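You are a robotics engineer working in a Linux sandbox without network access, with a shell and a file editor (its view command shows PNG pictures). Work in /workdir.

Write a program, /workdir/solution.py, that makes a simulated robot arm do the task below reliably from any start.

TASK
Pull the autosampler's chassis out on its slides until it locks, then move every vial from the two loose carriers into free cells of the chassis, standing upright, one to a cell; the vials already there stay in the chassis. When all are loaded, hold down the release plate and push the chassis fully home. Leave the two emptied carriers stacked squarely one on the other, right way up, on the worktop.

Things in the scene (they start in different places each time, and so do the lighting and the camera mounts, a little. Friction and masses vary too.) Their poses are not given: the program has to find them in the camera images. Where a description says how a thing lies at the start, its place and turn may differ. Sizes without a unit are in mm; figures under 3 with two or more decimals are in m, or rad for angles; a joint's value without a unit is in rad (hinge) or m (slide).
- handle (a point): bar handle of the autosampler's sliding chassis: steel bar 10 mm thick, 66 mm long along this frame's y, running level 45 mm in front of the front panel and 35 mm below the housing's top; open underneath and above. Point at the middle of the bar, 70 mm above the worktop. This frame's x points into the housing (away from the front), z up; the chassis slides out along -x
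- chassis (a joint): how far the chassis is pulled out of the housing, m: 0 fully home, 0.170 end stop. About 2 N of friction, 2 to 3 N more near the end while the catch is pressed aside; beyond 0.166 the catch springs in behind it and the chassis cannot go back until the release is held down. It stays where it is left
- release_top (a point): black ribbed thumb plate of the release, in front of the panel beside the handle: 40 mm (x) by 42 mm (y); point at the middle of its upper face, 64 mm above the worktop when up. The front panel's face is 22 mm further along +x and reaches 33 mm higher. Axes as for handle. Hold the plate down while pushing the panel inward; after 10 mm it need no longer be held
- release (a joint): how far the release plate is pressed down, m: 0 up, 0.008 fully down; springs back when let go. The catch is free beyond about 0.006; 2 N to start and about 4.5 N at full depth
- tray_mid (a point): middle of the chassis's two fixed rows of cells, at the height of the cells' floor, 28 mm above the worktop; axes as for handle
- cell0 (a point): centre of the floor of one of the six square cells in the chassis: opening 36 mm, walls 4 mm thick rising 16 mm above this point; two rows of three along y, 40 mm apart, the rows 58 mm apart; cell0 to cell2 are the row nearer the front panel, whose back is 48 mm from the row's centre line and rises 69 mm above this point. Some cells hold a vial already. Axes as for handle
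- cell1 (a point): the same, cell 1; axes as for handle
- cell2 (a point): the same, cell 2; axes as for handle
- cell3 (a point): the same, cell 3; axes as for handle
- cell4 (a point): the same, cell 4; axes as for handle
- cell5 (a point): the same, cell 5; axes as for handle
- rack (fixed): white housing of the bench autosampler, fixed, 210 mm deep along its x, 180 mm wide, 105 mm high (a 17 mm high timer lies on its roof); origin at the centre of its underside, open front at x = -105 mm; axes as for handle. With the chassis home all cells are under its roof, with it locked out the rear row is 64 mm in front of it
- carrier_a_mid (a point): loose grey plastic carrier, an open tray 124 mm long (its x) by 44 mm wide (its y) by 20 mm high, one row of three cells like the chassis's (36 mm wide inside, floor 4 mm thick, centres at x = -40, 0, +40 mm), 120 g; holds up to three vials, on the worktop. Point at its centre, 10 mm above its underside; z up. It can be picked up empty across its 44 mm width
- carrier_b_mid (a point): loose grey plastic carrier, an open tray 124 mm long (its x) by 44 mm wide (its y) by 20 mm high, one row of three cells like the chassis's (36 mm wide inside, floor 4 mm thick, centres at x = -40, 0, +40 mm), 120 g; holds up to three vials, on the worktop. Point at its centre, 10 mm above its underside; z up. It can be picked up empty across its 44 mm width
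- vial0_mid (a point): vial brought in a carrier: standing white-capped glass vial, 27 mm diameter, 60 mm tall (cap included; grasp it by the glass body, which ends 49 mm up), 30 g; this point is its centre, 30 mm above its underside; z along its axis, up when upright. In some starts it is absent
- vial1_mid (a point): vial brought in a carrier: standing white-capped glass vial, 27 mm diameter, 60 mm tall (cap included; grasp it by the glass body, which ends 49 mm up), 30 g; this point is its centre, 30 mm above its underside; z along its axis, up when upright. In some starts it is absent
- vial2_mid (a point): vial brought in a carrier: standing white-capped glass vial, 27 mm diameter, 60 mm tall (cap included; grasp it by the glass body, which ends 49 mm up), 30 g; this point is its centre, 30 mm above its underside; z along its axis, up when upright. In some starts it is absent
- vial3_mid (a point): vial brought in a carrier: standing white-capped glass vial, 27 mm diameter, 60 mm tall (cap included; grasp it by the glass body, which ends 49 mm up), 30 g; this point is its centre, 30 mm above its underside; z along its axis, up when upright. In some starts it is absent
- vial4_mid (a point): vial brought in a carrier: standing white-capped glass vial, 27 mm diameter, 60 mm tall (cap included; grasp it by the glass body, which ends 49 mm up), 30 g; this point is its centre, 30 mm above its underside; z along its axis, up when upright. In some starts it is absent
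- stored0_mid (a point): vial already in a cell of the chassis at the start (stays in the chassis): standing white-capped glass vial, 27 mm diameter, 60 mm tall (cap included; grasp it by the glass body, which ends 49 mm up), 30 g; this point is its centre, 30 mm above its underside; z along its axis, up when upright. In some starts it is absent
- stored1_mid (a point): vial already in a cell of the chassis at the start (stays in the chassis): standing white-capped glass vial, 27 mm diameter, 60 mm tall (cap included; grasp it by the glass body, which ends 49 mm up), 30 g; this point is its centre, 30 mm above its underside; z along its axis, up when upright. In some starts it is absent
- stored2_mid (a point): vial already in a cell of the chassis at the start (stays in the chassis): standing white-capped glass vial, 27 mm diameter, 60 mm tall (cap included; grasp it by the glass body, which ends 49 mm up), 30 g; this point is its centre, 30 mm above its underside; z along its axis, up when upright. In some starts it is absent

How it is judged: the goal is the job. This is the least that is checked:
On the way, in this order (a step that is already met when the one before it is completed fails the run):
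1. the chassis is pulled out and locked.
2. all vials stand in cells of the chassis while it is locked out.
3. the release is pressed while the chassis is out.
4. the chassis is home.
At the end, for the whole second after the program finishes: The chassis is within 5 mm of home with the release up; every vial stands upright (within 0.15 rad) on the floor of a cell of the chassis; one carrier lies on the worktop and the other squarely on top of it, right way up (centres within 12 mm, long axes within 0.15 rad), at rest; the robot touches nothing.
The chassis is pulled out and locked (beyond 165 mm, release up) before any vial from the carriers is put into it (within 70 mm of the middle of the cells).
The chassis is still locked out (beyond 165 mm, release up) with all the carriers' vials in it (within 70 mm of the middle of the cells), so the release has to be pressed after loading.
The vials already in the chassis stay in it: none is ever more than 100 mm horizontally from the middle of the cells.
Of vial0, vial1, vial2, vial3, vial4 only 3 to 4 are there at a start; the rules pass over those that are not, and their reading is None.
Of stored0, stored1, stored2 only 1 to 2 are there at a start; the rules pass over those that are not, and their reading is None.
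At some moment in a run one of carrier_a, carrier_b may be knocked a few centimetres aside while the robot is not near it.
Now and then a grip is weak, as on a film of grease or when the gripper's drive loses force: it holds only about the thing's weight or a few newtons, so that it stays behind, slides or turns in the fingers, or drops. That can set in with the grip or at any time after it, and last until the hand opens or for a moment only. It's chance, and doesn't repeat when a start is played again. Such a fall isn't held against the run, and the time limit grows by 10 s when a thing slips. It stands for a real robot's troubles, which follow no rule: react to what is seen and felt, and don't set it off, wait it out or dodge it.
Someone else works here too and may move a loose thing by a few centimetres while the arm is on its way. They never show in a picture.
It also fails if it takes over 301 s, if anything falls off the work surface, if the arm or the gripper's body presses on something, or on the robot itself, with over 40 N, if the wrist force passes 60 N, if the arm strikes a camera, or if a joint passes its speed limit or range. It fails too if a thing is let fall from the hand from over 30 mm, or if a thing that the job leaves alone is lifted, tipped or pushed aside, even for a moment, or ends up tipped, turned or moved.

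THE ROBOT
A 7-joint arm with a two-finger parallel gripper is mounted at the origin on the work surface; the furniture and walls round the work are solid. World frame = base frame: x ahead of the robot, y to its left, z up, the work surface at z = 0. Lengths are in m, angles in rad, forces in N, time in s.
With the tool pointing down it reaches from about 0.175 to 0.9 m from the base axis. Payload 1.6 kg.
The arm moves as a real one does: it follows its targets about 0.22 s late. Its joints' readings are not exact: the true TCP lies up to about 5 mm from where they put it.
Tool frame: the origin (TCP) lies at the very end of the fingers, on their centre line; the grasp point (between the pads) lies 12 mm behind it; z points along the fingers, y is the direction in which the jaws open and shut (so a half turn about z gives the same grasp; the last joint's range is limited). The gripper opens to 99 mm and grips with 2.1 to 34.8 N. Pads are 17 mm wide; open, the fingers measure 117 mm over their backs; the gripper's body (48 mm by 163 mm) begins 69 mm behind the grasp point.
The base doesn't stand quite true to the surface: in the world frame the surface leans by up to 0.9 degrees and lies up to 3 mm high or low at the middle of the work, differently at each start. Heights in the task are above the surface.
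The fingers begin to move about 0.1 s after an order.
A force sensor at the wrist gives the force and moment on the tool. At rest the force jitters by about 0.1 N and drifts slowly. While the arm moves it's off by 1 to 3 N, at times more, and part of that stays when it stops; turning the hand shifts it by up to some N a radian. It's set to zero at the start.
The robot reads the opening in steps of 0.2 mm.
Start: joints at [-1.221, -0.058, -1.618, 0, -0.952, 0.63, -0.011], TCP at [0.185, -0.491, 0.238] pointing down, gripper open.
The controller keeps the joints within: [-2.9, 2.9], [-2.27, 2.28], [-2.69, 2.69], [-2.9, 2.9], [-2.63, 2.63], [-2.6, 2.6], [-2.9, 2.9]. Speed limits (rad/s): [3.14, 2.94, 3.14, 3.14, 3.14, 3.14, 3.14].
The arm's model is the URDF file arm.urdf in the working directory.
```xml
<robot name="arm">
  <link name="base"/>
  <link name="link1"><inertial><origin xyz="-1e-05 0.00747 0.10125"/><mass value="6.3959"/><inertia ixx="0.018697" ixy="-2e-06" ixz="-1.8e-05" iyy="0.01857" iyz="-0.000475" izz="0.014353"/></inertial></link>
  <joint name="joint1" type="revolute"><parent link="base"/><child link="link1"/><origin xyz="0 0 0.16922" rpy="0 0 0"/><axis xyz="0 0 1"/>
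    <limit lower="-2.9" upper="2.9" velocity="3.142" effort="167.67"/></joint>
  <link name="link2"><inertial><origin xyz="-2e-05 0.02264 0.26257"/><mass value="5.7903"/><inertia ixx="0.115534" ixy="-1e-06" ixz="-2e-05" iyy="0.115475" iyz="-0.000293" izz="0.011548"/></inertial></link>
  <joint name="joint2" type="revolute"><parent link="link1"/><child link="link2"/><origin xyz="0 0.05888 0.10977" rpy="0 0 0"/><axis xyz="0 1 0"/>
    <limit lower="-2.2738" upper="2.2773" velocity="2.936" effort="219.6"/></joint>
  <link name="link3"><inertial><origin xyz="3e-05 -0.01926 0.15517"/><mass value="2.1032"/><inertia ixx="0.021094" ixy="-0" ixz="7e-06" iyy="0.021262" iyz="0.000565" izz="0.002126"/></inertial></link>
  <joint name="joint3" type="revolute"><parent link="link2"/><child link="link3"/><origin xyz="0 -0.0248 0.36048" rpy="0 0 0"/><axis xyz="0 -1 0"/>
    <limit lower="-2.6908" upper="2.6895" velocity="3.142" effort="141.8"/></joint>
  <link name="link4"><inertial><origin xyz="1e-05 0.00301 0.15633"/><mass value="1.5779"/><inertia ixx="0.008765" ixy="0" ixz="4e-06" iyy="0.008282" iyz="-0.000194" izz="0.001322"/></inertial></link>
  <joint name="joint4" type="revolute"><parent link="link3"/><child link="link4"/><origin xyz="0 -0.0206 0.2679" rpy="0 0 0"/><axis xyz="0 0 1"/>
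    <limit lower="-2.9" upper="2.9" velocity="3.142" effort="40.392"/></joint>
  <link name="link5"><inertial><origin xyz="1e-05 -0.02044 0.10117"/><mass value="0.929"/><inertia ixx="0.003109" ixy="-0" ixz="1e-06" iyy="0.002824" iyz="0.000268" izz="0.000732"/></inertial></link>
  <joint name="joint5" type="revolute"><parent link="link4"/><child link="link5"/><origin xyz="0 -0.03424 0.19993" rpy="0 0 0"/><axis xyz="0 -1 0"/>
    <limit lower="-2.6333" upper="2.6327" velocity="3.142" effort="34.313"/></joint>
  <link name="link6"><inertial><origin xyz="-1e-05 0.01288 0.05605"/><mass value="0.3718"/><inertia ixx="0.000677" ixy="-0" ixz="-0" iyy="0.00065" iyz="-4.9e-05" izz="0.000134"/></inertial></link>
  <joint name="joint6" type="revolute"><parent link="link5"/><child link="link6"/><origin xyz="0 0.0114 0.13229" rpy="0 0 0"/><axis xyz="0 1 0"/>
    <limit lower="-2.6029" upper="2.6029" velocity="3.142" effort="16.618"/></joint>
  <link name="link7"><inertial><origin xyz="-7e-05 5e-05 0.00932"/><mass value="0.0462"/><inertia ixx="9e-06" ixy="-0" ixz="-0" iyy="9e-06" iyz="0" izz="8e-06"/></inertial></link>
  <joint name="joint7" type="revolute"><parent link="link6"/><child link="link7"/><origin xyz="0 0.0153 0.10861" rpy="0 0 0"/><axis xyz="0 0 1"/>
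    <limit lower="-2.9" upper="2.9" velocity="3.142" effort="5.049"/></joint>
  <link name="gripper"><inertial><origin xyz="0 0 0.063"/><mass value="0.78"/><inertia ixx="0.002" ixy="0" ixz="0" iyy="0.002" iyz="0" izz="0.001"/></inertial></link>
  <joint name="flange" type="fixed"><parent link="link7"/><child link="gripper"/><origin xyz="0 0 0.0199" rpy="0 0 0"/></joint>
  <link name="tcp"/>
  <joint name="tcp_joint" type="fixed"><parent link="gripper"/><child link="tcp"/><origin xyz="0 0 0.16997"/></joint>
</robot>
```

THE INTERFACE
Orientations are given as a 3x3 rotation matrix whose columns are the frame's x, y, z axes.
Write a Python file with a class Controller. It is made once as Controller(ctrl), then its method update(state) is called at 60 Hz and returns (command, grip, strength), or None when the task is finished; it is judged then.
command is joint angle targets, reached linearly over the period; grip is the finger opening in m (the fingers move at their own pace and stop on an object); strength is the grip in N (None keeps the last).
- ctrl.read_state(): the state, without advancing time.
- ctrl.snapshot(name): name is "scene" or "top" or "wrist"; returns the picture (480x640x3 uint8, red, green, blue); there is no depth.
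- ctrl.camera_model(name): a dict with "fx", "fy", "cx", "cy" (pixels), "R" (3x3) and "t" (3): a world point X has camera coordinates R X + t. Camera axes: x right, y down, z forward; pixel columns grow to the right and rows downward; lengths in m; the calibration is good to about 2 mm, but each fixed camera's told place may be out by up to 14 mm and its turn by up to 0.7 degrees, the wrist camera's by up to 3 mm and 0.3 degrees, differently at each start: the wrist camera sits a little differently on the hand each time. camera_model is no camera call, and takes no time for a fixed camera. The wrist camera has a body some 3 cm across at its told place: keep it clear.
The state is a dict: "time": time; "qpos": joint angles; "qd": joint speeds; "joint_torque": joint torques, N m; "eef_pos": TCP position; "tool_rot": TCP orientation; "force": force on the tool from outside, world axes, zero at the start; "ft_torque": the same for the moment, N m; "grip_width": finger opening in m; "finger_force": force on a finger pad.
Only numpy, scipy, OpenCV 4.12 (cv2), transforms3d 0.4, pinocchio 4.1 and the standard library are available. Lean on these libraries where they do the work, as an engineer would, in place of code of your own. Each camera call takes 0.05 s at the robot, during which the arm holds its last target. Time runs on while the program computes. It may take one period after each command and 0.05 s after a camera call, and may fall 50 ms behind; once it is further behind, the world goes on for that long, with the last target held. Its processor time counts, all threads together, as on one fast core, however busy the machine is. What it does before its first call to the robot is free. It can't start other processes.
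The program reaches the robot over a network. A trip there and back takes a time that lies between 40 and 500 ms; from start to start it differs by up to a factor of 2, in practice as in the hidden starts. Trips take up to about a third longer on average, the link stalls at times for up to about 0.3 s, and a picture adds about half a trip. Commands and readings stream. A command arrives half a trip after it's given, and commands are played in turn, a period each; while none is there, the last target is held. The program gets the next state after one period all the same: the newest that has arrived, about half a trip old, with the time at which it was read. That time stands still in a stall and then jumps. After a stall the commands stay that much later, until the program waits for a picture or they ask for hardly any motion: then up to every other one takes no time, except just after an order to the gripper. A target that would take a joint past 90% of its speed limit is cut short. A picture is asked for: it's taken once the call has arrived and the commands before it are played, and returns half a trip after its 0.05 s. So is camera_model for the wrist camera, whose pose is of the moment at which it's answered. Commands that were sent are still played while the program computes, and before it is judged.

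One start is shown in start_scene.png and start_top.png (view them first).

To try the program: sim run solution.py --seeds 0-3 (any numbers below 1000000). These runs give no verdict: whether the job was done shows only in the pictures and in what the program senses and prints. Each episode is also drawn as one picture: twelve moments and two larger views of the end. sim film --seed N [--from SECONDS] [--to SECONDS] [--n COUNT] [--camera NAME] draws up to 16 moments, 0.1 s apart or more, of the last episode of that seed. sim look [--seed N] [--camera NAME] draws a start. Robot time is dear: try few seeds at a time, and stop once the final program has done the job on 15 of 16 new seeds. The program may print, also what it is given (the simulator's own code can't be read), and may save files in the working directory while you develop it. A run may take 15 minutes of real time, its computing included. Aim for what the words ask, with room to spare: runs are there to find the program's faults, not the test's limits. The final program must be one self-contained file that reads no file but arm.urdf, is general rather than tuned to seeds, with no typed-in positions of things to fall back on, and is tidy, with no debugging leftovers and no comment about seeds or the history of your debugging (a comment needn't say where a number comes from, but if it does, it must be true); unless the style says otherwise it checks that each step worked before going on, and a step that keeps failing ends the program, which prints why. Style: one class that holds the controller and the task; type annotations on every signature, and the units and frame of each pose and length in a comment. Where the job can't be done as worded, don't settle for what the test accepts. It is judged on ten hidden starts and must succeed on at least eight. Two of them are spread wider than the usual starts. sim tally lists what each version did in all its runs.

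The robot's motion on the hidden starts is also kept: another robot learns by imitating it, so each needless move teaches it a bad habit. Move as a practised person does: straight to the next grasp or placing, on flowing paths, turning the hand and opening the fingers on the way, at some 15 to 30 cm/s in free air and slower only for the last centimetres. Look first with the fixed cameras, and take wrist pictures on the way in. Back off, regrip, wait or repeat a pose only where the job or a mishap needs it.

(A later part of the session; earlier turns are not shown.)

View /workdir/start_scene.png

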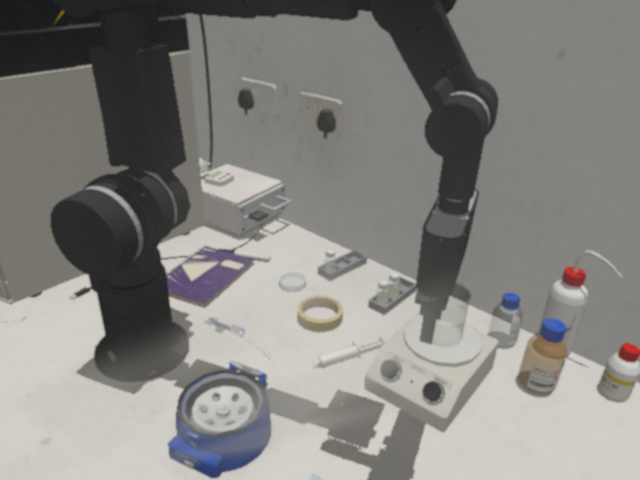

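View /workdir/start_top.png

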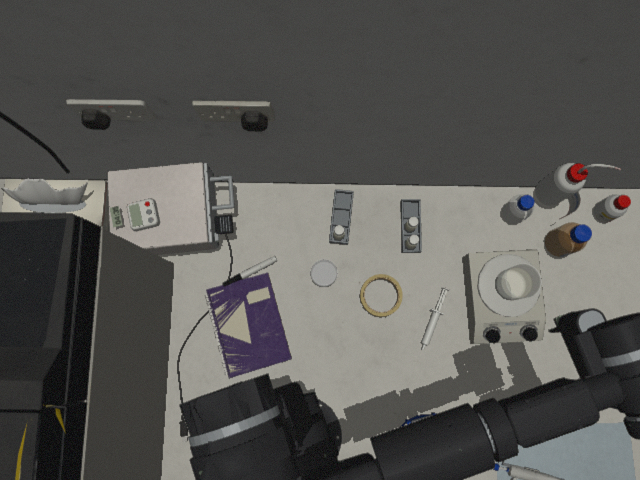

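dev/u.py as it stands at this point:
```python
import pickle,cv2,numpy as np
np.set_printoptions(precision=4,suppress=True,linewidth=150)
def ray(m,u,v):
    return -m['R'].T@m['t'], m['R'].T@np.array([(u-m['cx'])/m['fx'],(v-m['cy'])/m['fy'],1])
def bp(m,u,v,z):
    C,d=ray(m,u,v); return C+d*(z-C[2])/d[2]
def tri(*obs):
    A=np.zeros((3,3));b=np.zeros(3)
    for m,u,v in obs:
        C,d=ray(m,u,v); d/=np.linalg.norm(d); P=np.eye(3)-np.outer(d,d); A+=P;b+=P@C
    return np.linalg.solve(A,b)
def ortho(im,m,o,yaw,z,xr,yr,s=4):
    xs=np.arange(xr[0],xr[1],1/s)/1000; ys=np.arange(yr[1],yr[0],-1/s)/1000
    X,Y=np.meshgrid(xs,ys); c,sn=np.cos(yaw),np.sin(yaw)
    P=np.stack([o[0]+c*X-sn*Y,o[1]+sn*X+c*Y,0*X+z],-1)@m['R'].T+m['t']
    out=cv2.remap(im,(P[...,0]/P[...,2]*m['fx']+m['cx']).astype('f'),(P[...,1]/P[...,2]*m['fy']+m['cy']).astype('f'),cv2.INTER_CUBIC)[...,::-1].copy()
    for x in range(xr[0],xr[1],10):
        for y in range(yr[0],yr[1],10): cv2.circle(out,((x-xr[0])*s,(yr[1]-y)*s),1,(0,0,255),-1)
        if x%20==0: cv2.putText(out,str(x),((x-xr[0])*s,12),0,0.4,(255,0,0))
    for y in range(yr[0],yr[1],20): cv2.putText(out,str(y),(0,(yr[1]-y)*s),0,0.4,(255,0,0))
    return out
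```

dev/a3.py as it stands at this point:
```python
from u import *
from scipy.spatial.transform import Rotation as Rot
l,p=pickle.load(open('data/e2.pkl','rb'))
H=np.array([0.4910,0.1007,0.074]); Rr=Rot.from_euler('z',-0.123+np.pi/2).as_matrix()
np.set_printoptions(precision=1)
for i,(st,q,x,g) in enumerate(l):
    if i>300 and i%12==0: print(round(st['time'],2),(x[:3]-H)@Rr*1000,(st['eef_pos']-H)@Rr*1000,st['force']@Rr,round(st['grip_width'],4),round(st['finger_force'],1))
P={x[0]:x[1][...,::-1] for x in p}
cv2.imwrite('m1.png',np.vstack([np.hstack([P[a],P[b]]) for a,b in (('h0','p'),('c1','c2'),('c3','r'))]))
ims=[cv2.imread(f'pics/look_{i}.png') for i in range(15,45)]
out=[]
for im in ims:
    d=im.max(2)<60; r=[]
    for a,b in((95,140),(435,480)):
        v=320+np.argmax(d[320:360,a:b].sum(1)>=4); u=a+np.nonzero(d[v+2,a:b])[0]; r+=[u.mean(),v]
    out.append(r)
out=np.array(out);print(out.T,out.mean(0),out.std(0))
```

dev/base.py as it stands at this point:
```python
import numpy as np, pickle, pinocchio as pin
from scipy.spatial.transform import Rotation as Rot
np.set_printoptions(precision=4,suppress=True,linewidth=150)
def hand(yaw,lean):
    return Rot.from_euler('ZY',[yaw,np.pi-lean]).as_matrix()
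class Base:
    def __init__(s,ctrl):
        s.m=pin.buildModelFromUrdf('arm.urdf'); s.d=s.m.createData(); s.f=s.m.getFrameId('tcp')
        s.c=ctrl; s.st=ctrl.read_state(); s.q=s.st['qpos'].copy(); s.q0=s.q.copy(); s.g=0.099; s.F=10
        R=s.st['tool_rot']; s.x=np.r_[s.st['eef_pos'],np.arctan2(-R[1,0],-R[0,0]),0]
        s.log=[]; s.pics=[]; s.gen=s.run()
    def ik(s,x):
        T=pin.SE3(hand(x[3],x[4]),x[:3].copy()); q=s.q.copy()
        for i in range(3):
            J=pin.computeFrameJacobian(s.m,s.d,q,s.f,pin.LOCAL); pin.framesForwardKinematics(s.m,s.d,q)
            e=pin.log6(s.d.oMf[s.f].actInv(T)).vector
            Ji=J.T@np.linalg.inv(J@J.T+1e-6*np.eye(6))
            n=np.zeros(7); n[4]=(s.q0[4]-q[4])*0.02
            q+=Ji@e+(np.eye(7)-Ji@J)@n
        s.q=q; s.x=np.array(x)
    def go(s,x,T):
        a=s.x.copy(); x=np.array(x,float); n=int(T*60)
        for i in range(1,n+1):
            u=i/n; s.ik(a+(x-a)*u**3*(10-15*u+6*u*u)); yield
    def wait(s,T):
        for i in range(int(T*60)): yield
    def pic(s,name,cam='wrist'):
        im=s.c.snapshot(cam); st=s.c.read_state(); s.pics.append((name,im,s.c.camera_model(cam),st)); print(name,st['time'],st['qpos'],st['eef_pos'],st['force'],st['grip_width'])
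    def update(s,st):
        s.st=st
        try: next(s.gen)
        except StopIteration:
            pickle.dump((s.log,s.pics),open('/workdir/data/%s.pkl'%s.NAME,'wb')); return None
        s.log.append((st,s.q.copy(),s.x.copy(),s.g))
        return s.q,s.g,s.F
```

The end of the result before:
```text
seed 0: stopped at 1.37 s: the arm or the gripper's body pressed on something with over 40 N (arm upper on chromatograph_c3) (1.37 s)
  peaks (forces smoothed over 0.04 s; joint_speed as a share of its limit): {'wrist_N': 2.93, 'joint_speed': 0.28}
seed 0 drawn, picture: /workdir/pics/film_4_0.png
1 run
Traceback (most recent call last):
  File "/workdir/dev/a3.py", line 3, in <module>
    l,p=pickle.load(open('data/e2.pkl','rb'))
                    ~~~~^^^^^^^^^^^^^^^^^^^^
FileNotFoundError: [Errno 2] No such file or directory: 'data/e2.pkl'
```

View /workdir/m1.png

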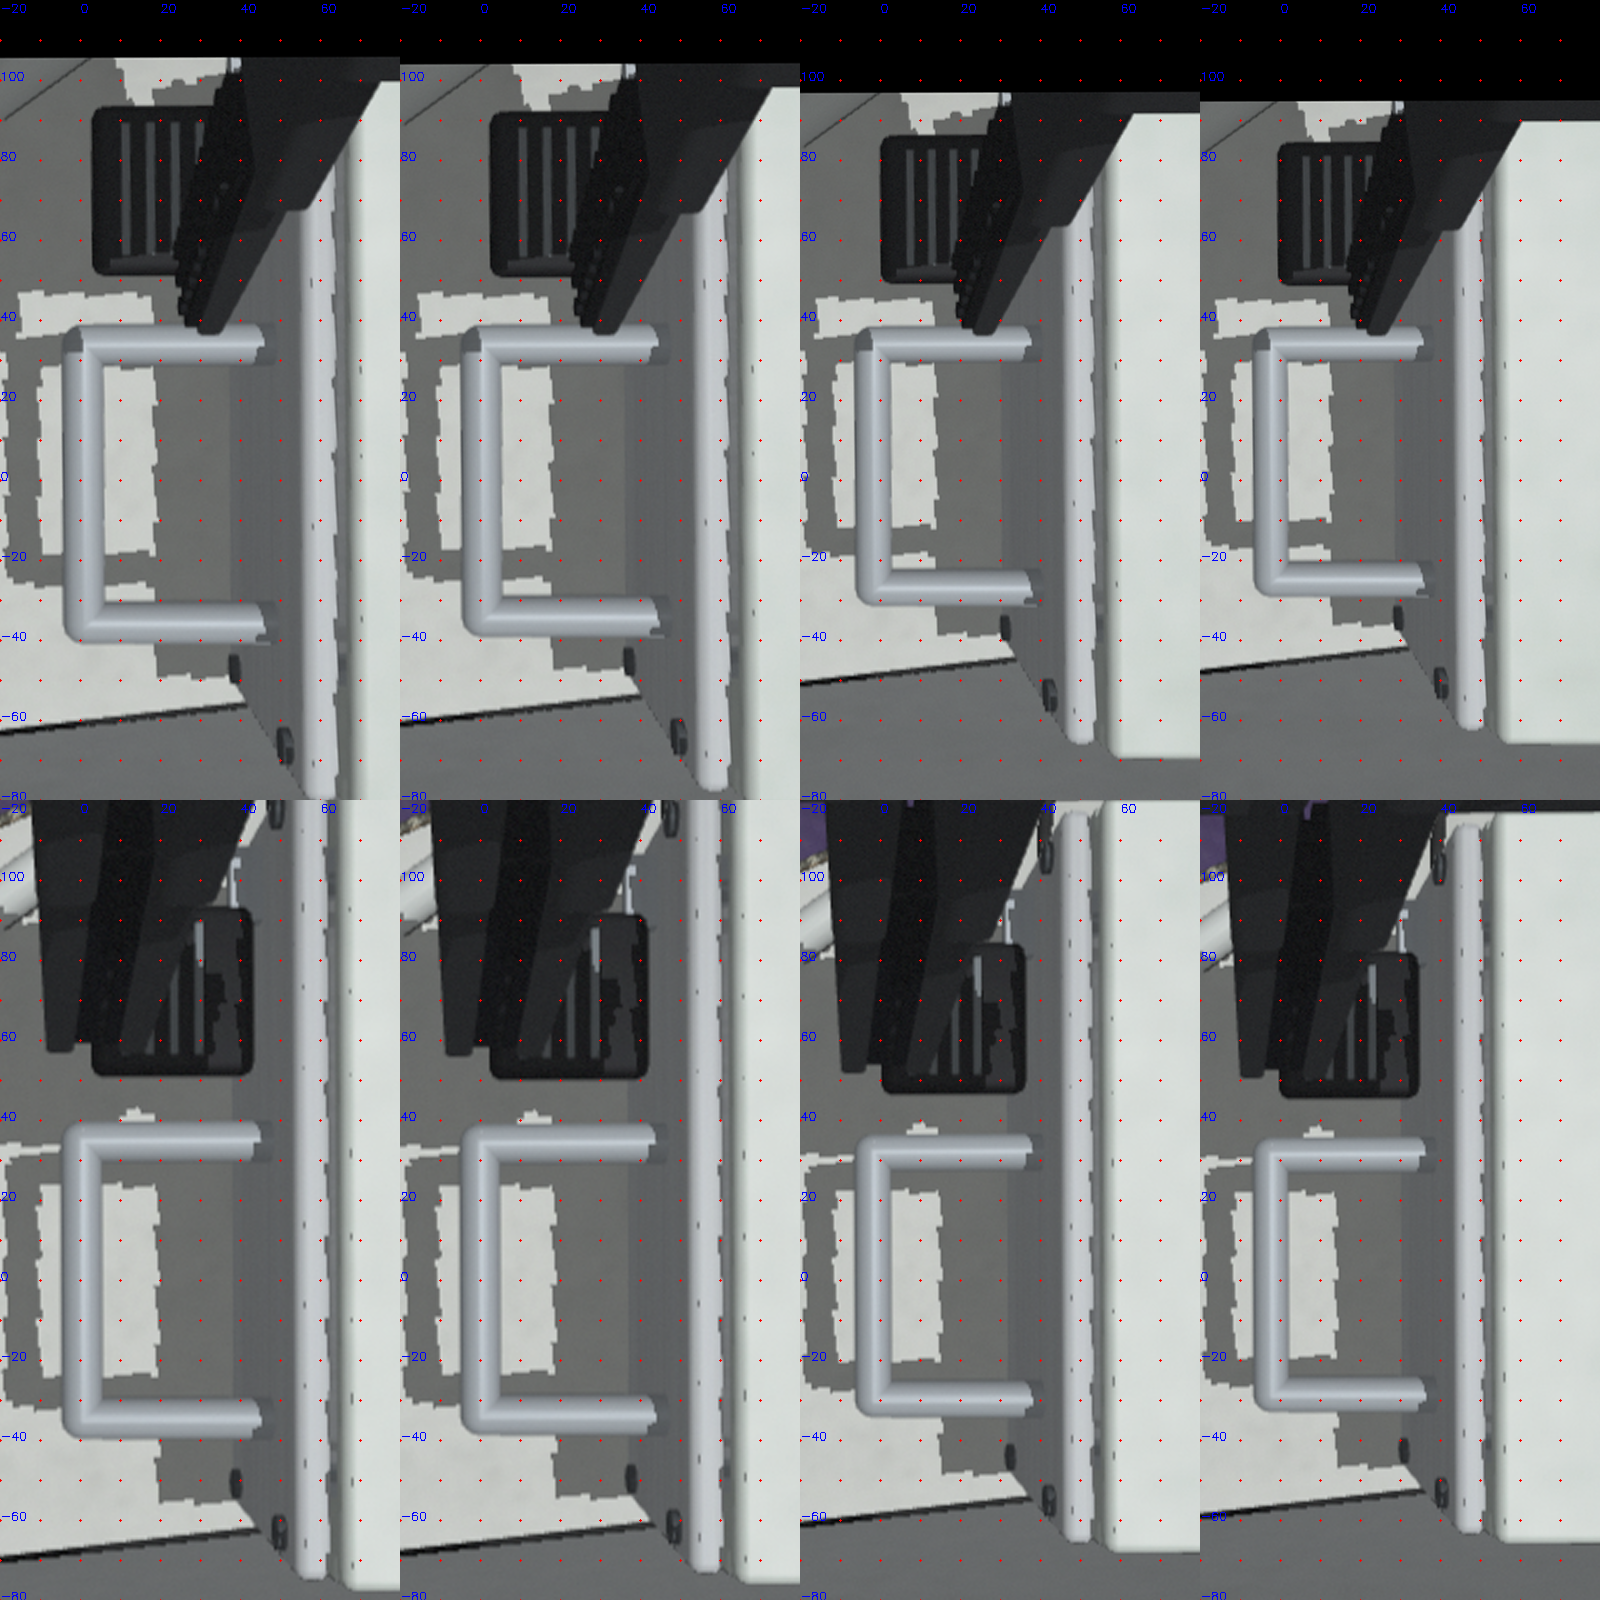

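```bash
cd /workdir; cat > dev/k.py <<'E'
import sys; sys.path.insert(0,'dev')
from base import *
class C:
    def read_state(s): return pickle.load(open('data/start_0.pkl','rb'))['state']
class K(Base):
    def run(s): yield
    def show(s):
        pin.framesForwardKinematics(s.m,s.d,s.q); print(s.x,s.q,'elbow',s.d.oMi[3].translation)
if __name__=='__main__':
  k=K(C()); print(k.x)
  for i,_ in enumerate(k.go([0.40,-0.1,0.22,0.3,.45],2)):
    if i%10==0:k.show()
  k=K(C())
  for i,_ in enumerate(k.go([0.36,-0.25,0.2,0.3,.45],2)):
    if i%10==0:k.show()
E
python dev/k.py
```

View /workdir/pics/film_4_0.png

```text
[ 0.1853 -0.4911  0.2383 -1.21    0.    ]
[ 0.1853 -0.4911  0.2383 -1.21    0.    ] [-1.2212 -0.0578 -1.6183  0.     -0.9519  0.6293 -0.0113] elbow [0.0249 0.0312 0.6389]
[ 0.1868 -0.4885  0.2381 -1.1999  0.003 ] [-1.217  -0.0654 -1.6256  0.0001 -0.9531  0.6253 -0.0171] elbow [0.0238 0.0339 0.6387]
[ 0.194  -0.4752  0.2375 -1.1488  0.0182] [-1.1954 -0.1037 -1.6622  0.0008 -0.9586  0.6062 -0.0466] elbow [0.018  0.0472 0.6375]
[ 0.2095 -0.4471  0.2362 -1.0401  0.0506] [-1.1492 -0.184  -1.7364  0.0055 -0.9693  0.5696 -0.1091] elbow [0.0041 0.0741 0.6334]
[ 0.2331 -0.4041  0.2342 -0.8742  0.1001] [-1.0781 -0.3025 -1.8395  0.0203 -0.9841  0.5225 -0.2042] elbow [-0.0208  0.1108  0.6231]
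[ 0.2629 -0.3497  0.2317 -0.6642  0.1627] [-0.9881 -0.4419 -1.9519  0.0518 -1.0007  0.4767 -0.3248] elbow [-0.0564  0.1475  0.6048]
[ 0.296  -0.2894  0.2288 -0.4314  0.232 ] [-0.89   -0.5755 -2.0534  0.1027 -1.0139  0.4417 -0.4598] elbow [-0.097   0.1739  0.5814]
[ 0.3287 -0.2298  0.2261 -0.2012  0.3006] [-0.7969 -0.6771 -2.131   0.1684 -1.0171  0.4212 -0.597 ] elbow [-0.1335  0.1853  0.56  ]
[ 0.3576 -0.1773  0.2236  0.0015  0.361 ] [-0.719  -0.7333 -2.1818  0.2379 -1.0079  0.4131 -0.7238] elbow [-0.1591  0.1846  0.5468]
[ 0.3796 -0.1371  0.2217  0.1567  0.4073] [-0.6616 -0.7512 -2.2095  0.2976 -0.9911  0.413  -0.8264] elbow [-0.1732  0.178   0.5424]
[ 0.3934 -0.1121  0.2206  0.2534  0.4361] [-0.6262 -0.7502 -2.2217  0.3371 -0.9757  0.4161 -0.8933] elbow [-0.1792  0.1717  0.5427]
[ 0.3992 -0.1015  0.2201  0.2943  0.4483] [-0.6111 -0.7474 -2.2261  0.3543 -0.9666  0.4196 -0.9222] elbow [-0.1811  0.1685  0.5434]
[ 0.1853 -0.4911  0.2383 -1.21    0.    ] [-1.2212 -0.0578 -1.6183  0.     -0.9519  0.6293 -0.0113] elbow [0.0249 0.0312 0.6389]
[ 0.1865 -0.4895  0.238  -1.1999  0.003 ] [-1.2181 -0.0631 -1.6238  0.0001 -0.9523  0.6256 -0.0182] elbow [0.0241 0.0331 0.6388]
[ 0.1924 -0.4813  0.2367 -1.1488  0.0182] [-1.2027 -0.0902 -1.6517  0.001  -0.954   0.6078 -0.0539] elbow [0.0201 0.0425 0.638 ]
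[ 0.205  -0.464   0.234  -1.0401  0.0506] [-1.1718 -0.1468 -1.709   0.0067 -0.9574  0.5719 -0.1318] elbow [0.0109 0.0618 0.6356]
[ 0.2242 -0.4375  0.2298 -0.8742  0.1001] [-1.1303 -0.2298 -1.7906  0.0254 -0.9619  0.522  -0.2571] elbow [-0.0042  0.0888  0.63  ]
[ 0.2485 -0.4039  0.2244 -0.6642  0.1627] [-1.0895 -0.3257 -1.8824  0.0675 -0.9674  0.4693 -0.4294] elbow [-0.0232  0.118   0.6205]
[ 0.2754 -0.3668  0.2185 -0.4314  0.232 ] [-1.0612 -0.414  -1.9676  0.1378 -0.9732  0.4277 -0.6403] elbow [-0.041   0.1432  0.609 ]
[ 0.302  -0.33    0.2127 -0.2012  0.3006] [-1.0486 -0.4752 -2.0335  0.2278 -0.9775  0.4082 -0.8672] elbow [-0.0527  0.16    0.5995]
[ 0.3255 -0.2977  0.2076  0.0015  0.361 ] [-1.0438 -0.5016 -2.0753  0.3159 -0.9783  0.4115 -1.0747] elbow [-0.0577  0.1669  0.5951]
[ 0.3434 -0.2729  0.2036  0.1567  0.4073] [-1.0385 -0.5015 -2.0963  0.3831 -0.9755  0.4272 -1.2325] elbow [-0.0586  0.1666  0.5951]
[ 0.3546 -0.2574  0.2012  0.2534  0.4361] [-1.0323 -0.4924 -2.1044  0.4229 -0.971   0.4432 -1.3282] elbow [-0.0581  0.1638  0.5966]
[ 0.3593 -0.2509  0.2001  0.2943  0.4483] [-1.0286 -0.487  -2.1072  0.439  -0.9666  0.4529 -1.3677] elbow [-0.0579  0.1621  0.5976]
```

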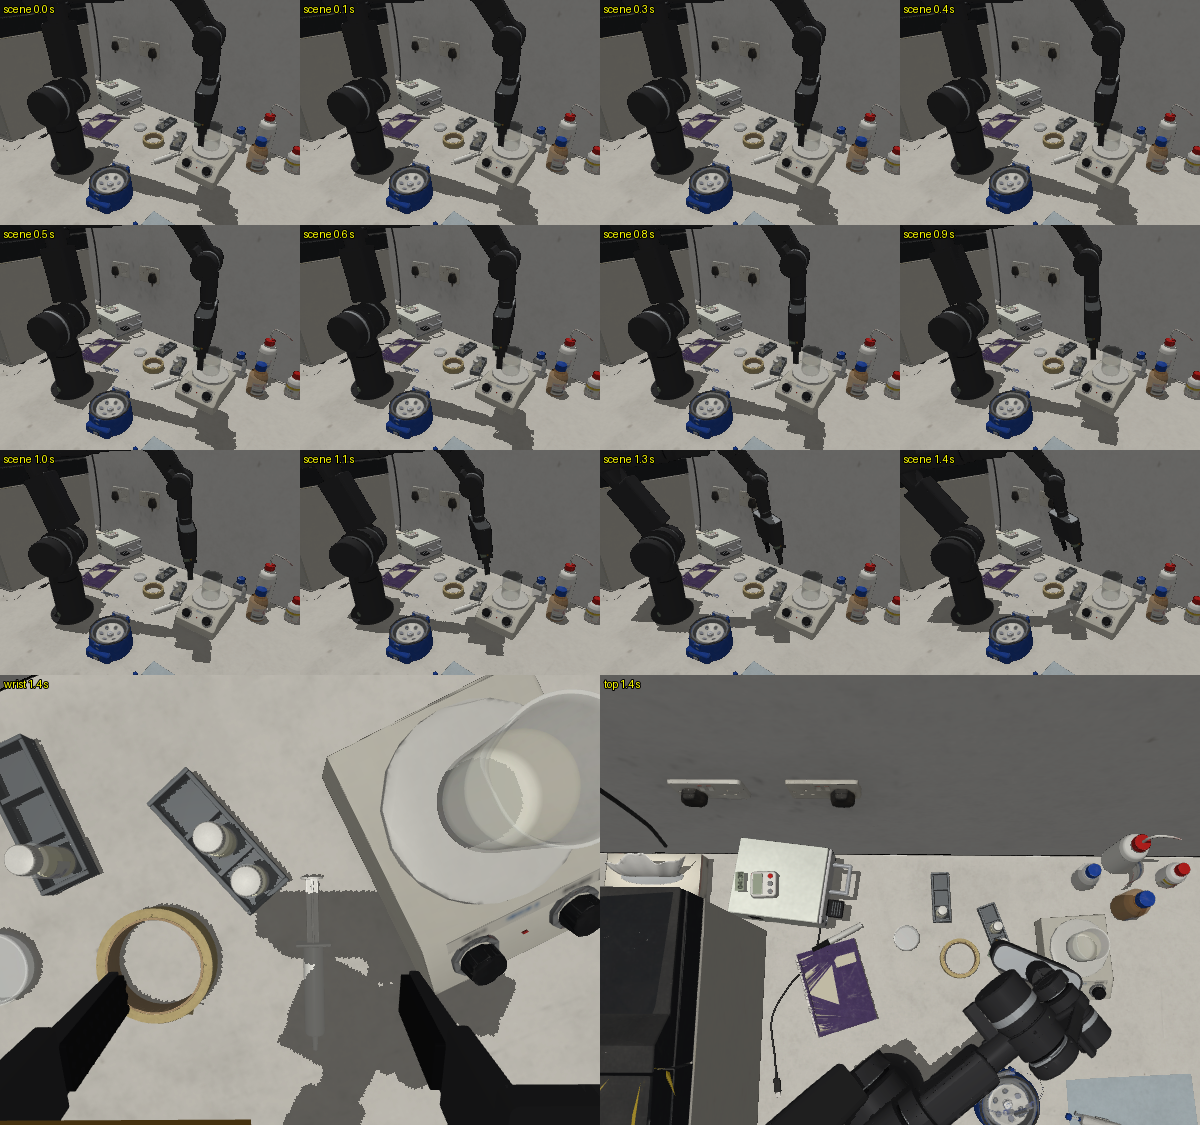

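```bash
cd /workdir; sed -i 's/n\[4\]=(s.q0\[4\]-q\[4\])\*0.02/n[4]=np.clip((s.Q5-q[4])*0.05,-0.008,0.008)/; s/^class Base:/class Base:\n    Q5=-1.8/' dev/base.py; cat > dev/k2.py <<'E'
from k import *
for q5 in (-1.5,-1.8,-2.1):
  print(q5); K.Q5=q5
  k=K(C()); m=0
  for x in ([0.40,-0.1,0.22,0.3,.45],[0.33,-0.28,0.12,0.45,.45],[0.33,-0.28,0.12,-0.45,.45],[0.36,-0.15,0.15,0.45,.45],[0.52,-0.1,0.03,0.,.45],[0.4,0.2,0.15,-0.2,.45],[0.4,0.2,0.15,0.2,.45],[0.5,0.22,0.06,0.2,.45]):
    m=0
    for _ in k.go(x,3): m=max(m,k.d.oMi[3].translation[1])
    k.show(); print('   max',round(m,3),'j5',k.d.oMi[5].translation,'j6',k.d.oMi[6].translation)
E
python dev/k2.py
```

```text
-1.5
[ 0.4  -0.1   0.22  0.3   0.45] [-0.6402 -0.5194 -2.043   0.3679 -1.4977 -0.1422 -0.9717] elbow [-0.1231  0.1342  0.5919]
   max 0.146 j5 [ 0.2207 -0.1874  0.6017] j6 [ 0.2676 -0.15    0.4833]
[ 0.33 -0.28  0.12  0.45  0.45] [-1.1717 -0.0901 -1.9421  0.4625 -1.4959 -0.1558 -1.7408] elbow [0.0188 0.0431 0.638 ]
   max 0.14 j5 [ 0.1446 -0.387   0.4935] j6 [ 0.1997 -0.34    0.3822]
[ 0.33 -0.28  0.12 -0.45  0.45] [-0.9341 -0.3813 -2.1584  0.2471 -1.4993 -0.5244 -0.5829] elbow [-0.0523  0.1281  0.6136]
   max 0.128 j5 [ 0.1756 -0.2707  0.5095] j6 [ 0.2007 -0.2317  0.3851]
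[ 0.36 -0.15  0.15  0.45  0.45] [-0.9071 -0.4013 -2.1224  0.4516 -1.5026 -0.1598 -1.4435] elbow [-0.0599  0.1319  0.6108]
   max 0.141 j5 [ 0.1832 -0.2624  0.526 ] j6 [ 0.2316 -0.2142  0.4122]
[ 0.52 -0.1   0.03  0.    0.45] [-0.3434  0.1088 -1.9488  0.2378 -1.4918 -0.8209 -0.4991] elbow [0.0483 0.0189 0.6373]
   max 0.132 j5 [ 0.416  -0.1698  0.4114] j6 [ 0.3836 -0.1134  0.2956]
[ 0.4   0.2   0.15 -0.2   0.45] [ 0.8242 -0.2621 -2.0293 -0.4169 -1.5052 -0.3432  1.1509] elbow [-0.0884 -0.0454  0.6272]
   max 0.035 j5 [0.2631 0.2581 0.5494] j6 [0.2838 0.2172 0.4248]
[0.4  0.2  0.15 0.2  0.45] [ 0.6377 -0.3699 -2.089  -0.218  -1.4998 -0.479   0.5141] elbow [-0.125  -0.0502  0.6151]
   max 0 j5 [0.2798 0.1825 0.5533] j6 [0.282  0.1625 0.422 ]
[0.5  0.22 0.06 0.2  0.45] [ 0.5318  0.0938 -1.8918 -0.212  -1.4951 -0.7562  0.4586] elbow [0.0118 0.0465 0.6379]
   max 0.046 j5 [0.4108 0.2185 0.456 ] j6 [0.3815 0.182  0.3317]
-1.8
[ 0.4  -0.1   0.22  0.3   0.45] [-0.6383 -0.3792 -1.9552  0.372  -1.797  -0.491  -0.9894] elbow [-0.0869  0.1069  0.6139]
   max 0.117 j5 [ 0.2575 -0.214   0.599 ] j6 [ 0.2675 -0.1498  0.4832]
[ 0.33 -0.28  0.12  0.45  0.45] [-1.1697  0.0397 -1.8513  0.4671 -1.7963 -0.4919 -1.7571] elbow [0.037  0.0001 0.6392]
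   max 0.108 j5 [ 0.1613 -0.4242  0.4773] j6 [ 0.1997 -0.3398  0.3822]
[ 0.33 -0.28  0.12 -0.45  0.45] [-0.9377 -0.2247 -2.0731  0.2618 -1.7981 -0.8913 -0.6093] elbow [-0.02    0.0849  0.6304]
   max 0.085 j5 [ 0.2014 -0.3076  0.4937] j6 [ 0.2005 -0.2314  0.385 ]
[ 0.36 -0.15  0.15  0.45  0.45] [-0.9053 -0.2504 -2.0366  0.459  -1.8036 -0.5201 -1.4715] elbow [-0.0283  0.0913  0.6282]
   max 0.096 j5 [ 0.2115 -0.2973  0.5134] j6 [ 0.2314 -0.2138  0.4121]
[ 0.52 -0.1   0.03  0.    0.45] [-0.3465  0.2394 -1.8585  0.2525 -1.7916 -1.1591 -0.5195] elbow [0.092  0.003  0.6292]
   max 0.091 j5 [ 0.45   -0.1834  0.3864] j6 [ 0.3833 -0.1133  0.2955]
[ 0.4   0.2   0.15 -0.2   0.45] [ 0.8235 -0.1231 -1.9427 -0.4267 -1.8077 -0.6938  1.1737] elbow [-0.0551 -0.0093  0.6367]
   max 0.035 j5 [0.2934 0.2907 0.5353] j6 [0.284  0.2175 0.4249]
[0.4  0.2  0.15 0.2  0.45] [ 0.6392 -0.2236 -2.0028 -0.2273 -1.7994 -0.8368  0.5316] elbow [-0.0845 -0.0203  0.6305]
   max 0 j5 [0.3163 0.2104 0.5413] j6 [0.2822 0.1627 0.4221]
[0.5  0.22 0.06 0.2  0.45] [ 0.533   0.2197 -1.7997 -0.2209 -1.795  -1.089   0.4712] elbow [0.0503 0.0693 0.6308]
   max 0.069 j5 [0.4437 0.2386 0.4347] j6 [0.3816 0.1821 0.3318]
-2.1
[ 0.4  -0.1   0.22  0.3   0.45] [-0.6227 -0.2439 -1.8922  0.3764 -2.0952 -0.8623 -1.0019] elbow [-0.0508  0.0785  0.6288]
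   max 0.089 j5 [ 0.2967 -0.2356  0.58  ] j6 [ 0.2673 -0.1497  0.4832]
[ 0.33 -0.28  0.12  0.45  0.45] [-1.1555  0.166  -1.7826  0.4763 -2.0973 -0.8503 -1.772 ] elbow [ 0.0552 -0.0408  0.6345]
   max 0.078 j5 [ 0.1816 -0.4539  0.4473] j6 [ 0.1996 -0.3396  0.3822]
[ 0.33 -0.28  0.12 -0.45  0.45] [-0.9324 -0.0754 -2.0165  0.2807 -2.0969 -1.2808 -0.6356] elbow [0.0112 0.0421 0.6384]
   max 0.042 j5 [ 0.2261 -0.3372  0.4603] j6 [ 0.2004 -0.2311  0.3848]
[ 0.36 -0.15  0.15  0.45  0.45] [-0.8885 -0.1056 -1.9768  0.4714 -2.1047 -0.9045 -1.4964] elbow [0.0025 0.051  0.6375]
   max 0.052 j5 [ 0.2417 -0.3245  0.4842] j6 [ 0.2312 -0.2135  0.4121]
[ 0.52 -0.1   0.03  0.    0.45] [-0.3435  0.3667 -1.7928  0.2739 -2.0922 -1.5198 -0.5435] elbow [ 0.1332 -0.0114  0.6155]
   max 0.051 j5 [ 0.4766 -0.1912  0.348 ] j6 [ 0.383  -0.1131  0.2953]
[ 0.4   0.2   0.15 -0.2   0.45] [ 0.8096  0.0102 -1.8821 -0.4405 -2.1105 -1.0681  1.1947] elbow [-0.0221  0.0262  0.6395]
   max 0.042 j5 [0.3246 0.3153 0.5055] j6 [0.2842 0.2177 0.425 ]
[0.4  0.2  0.15 0.2  0.45] [ 0.6329 -0.0838 -1.9447 -0.2387 -2.0989 -1.2173  0.5478] elbow [-0.0445  0.0096  0.6382]
   max 0.026 j5 [0.3507 0.2327 0.5121] j6 [0.2824 0.1628 0.4222]
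[0.5  0.22 0.06 0.2  0.45] [ 0.5288  0.3423 -1.732  -0.2337 -2.0954 -1.4437  0.4851] elbow [0.0873 0.0905 0.6186]
   max 0.09 j5 [0.4716 0.2526 0.3998] j6 [0.3817 0.1822 0.3319]
```

```bash
cd /workdir; cat > dev/a4.py <<'E'
from u import *
l,p=pickle.load(open('data/e1.pkl','rb'))
t=p[0]; s=[x for x in p if x[0]=='s']
g=lambda im:(255*(im/255.)**0.6).astype('uint8')[...,::-1]
a=cv2.resize(g(t[1][180:480,0:320]),None,fx=2,fy=2); b=cv2.resize(g(s[2][1][0:300,0:320]),None,fx=2,fy=2)
c=cv2.resize(g(s[1][1][0:300,0:320]),None,fx=2,fy=2);d=cv2.resize(g(t[1][180:480,320:640]),None,fx=2,fy=2)
cv2.imwrite('m1.png',np.vstack([np.hstack([a,b]),np.hstack([d,c])]))
print(bp(t[2],181,271,0),bp(t[2],172,470,0))
for z in (.4,.45,.5,.55): print(z,bp(t[2],112,236,z),bp(t[2],98,470,z))
w=[x for x in p if x[0]=='w'][0]; b=[x for x in p if x[0]=='b'][0]
print('stirrer',tri((w[2],490,200),(b[2],530,317)),tri((w[2],466,183),(b[2],482,320)))
E
python dev/a4.py
```

View /workdir/m1.png

```text
[0.3898 0.3099 0.    ] [-0.0479  0.3132  0.    ]
0.4 [0.4021 0.3266 0.4   ] [0.0334 0.3274 0.4   ]
0.45 [0.3933 0.3082 0.45  ] [0.0435 0.3089 0.45  ]
0.5 [0.3845 0.2897 0.5   ] [0.0537 0.2904 0.5   ]
0.55 [0.3756 0.2712 0.55  ] [0.0638 0.2719 0.55  ]
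stirrer [ 0.4171 -0.4007 -0.036 ] [ 0.3859 -0.3185  0.1576]
```

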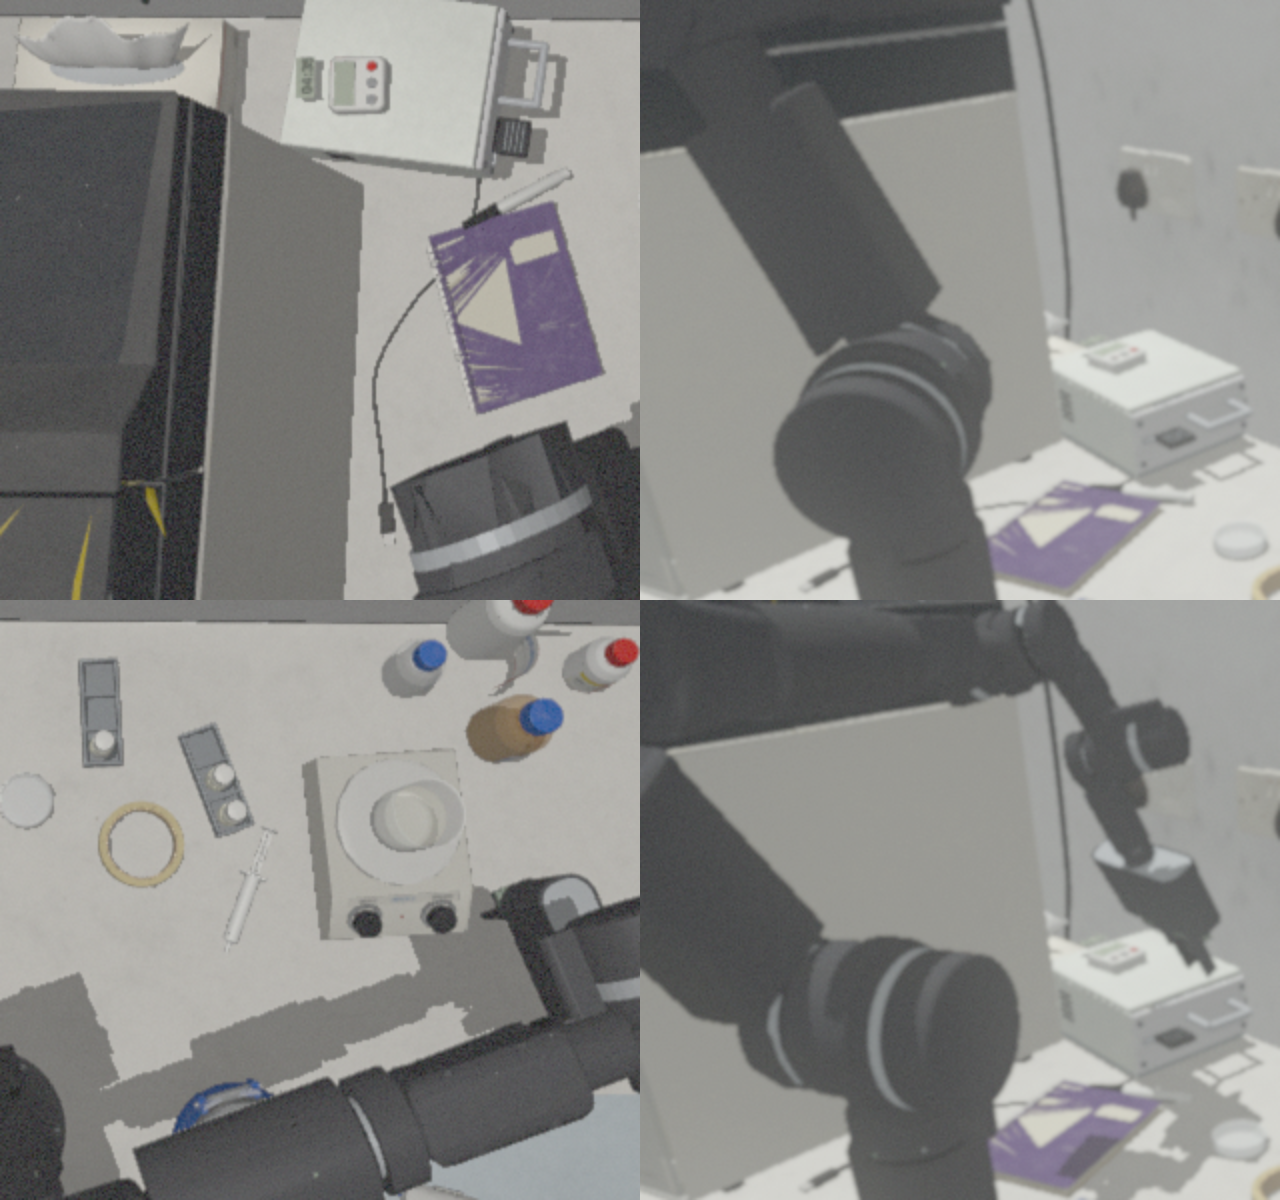

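```bash
cd /workdir; cat > dev/a5.py <<'E'
from u import *
l,p=pickle.load(open('data/e1.pkl','rb'))
t=p[0]; s=[x for x in p if x[0]=='s'][1]
print('plug',tri((t[2],265,131),(s[2],326,114)),tri((t[2],104,130),(s[2],246,95)))
print('socket corner',tri((t[2],279,111),(s[2],340,90)))
print('stirrer top corners',tri((t[2],548,255),(s[2],500,335)),tri((t[2],480,259),(s[2],428,305)),'front',tri((t[2],556,345),(s[2],462,385)), 'beaker',tri((t[2],533,289),(s[2],456,268)))
print(bp(t[2],330,190,0),bp(t[2],472,260,0))
cv2.imwrite('m2.png',np.vstack([cv2.resize(t[1][80:160,60:300,::-1],None,fx=4,fy=4),cv2.resize(s[1][60:140,160:400,::-1],None,fx=4,fy=4)]))
E
python dev/a5.py
sed -i 's/(s.Q5-q\[4\])\*0.05,-0.008,0.008/(np.interp(x[1],[-0.1,0.15],[-1.75,-1.0])-q[4])*0.05,-0.008,0.008/' dev/base.py; sim run dev/e2.py --seeds 0;python dev/a3.py
```

View /workdir/m1.png

View /workdir/m2.png

```text
plug [0.6193 0.0865 0.2997] [0.6193 0.3862 0.3095]
socket corner [0.6359 0.0544 0.3595]
stirrer top corners [ 0.4123 -0.5169  0.0326] [ 0.4048 -0.3657  0.0363] front [ 0.2212 -0.5266  0.0524] beaker [ 0.3329 -0.4416  0.1812]
[ 0.5807 -0.0353  0.    ] [ 0.4128 -0.3627  0.    ]
seed 0: stopped at 1.37 s: the arm or the gripper's body pressed on something with over 40 N (arm upper on chromatograph_c3) (1.37 s)
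  peaks (forces smoothed over 0.04 s; joint_speed as a share of its limit): {'wrist_N': 2.93, 'joint_speed': 0.28}
seed 0 drawn, picture: /workdir/pics/film_5_0.png
1 run
Traceback (most recent call last):
  File "/workdir/dev/a3.py", line 3, in <module>
    l,p=pickle.load(open('data/e2.pkl','rb'))
                    ~~~~^^^^^^^^^^^^^^^^^^^^
FileNotFoundError: [Errno 2] No such file or directory: 'data/e2.pkl'
```

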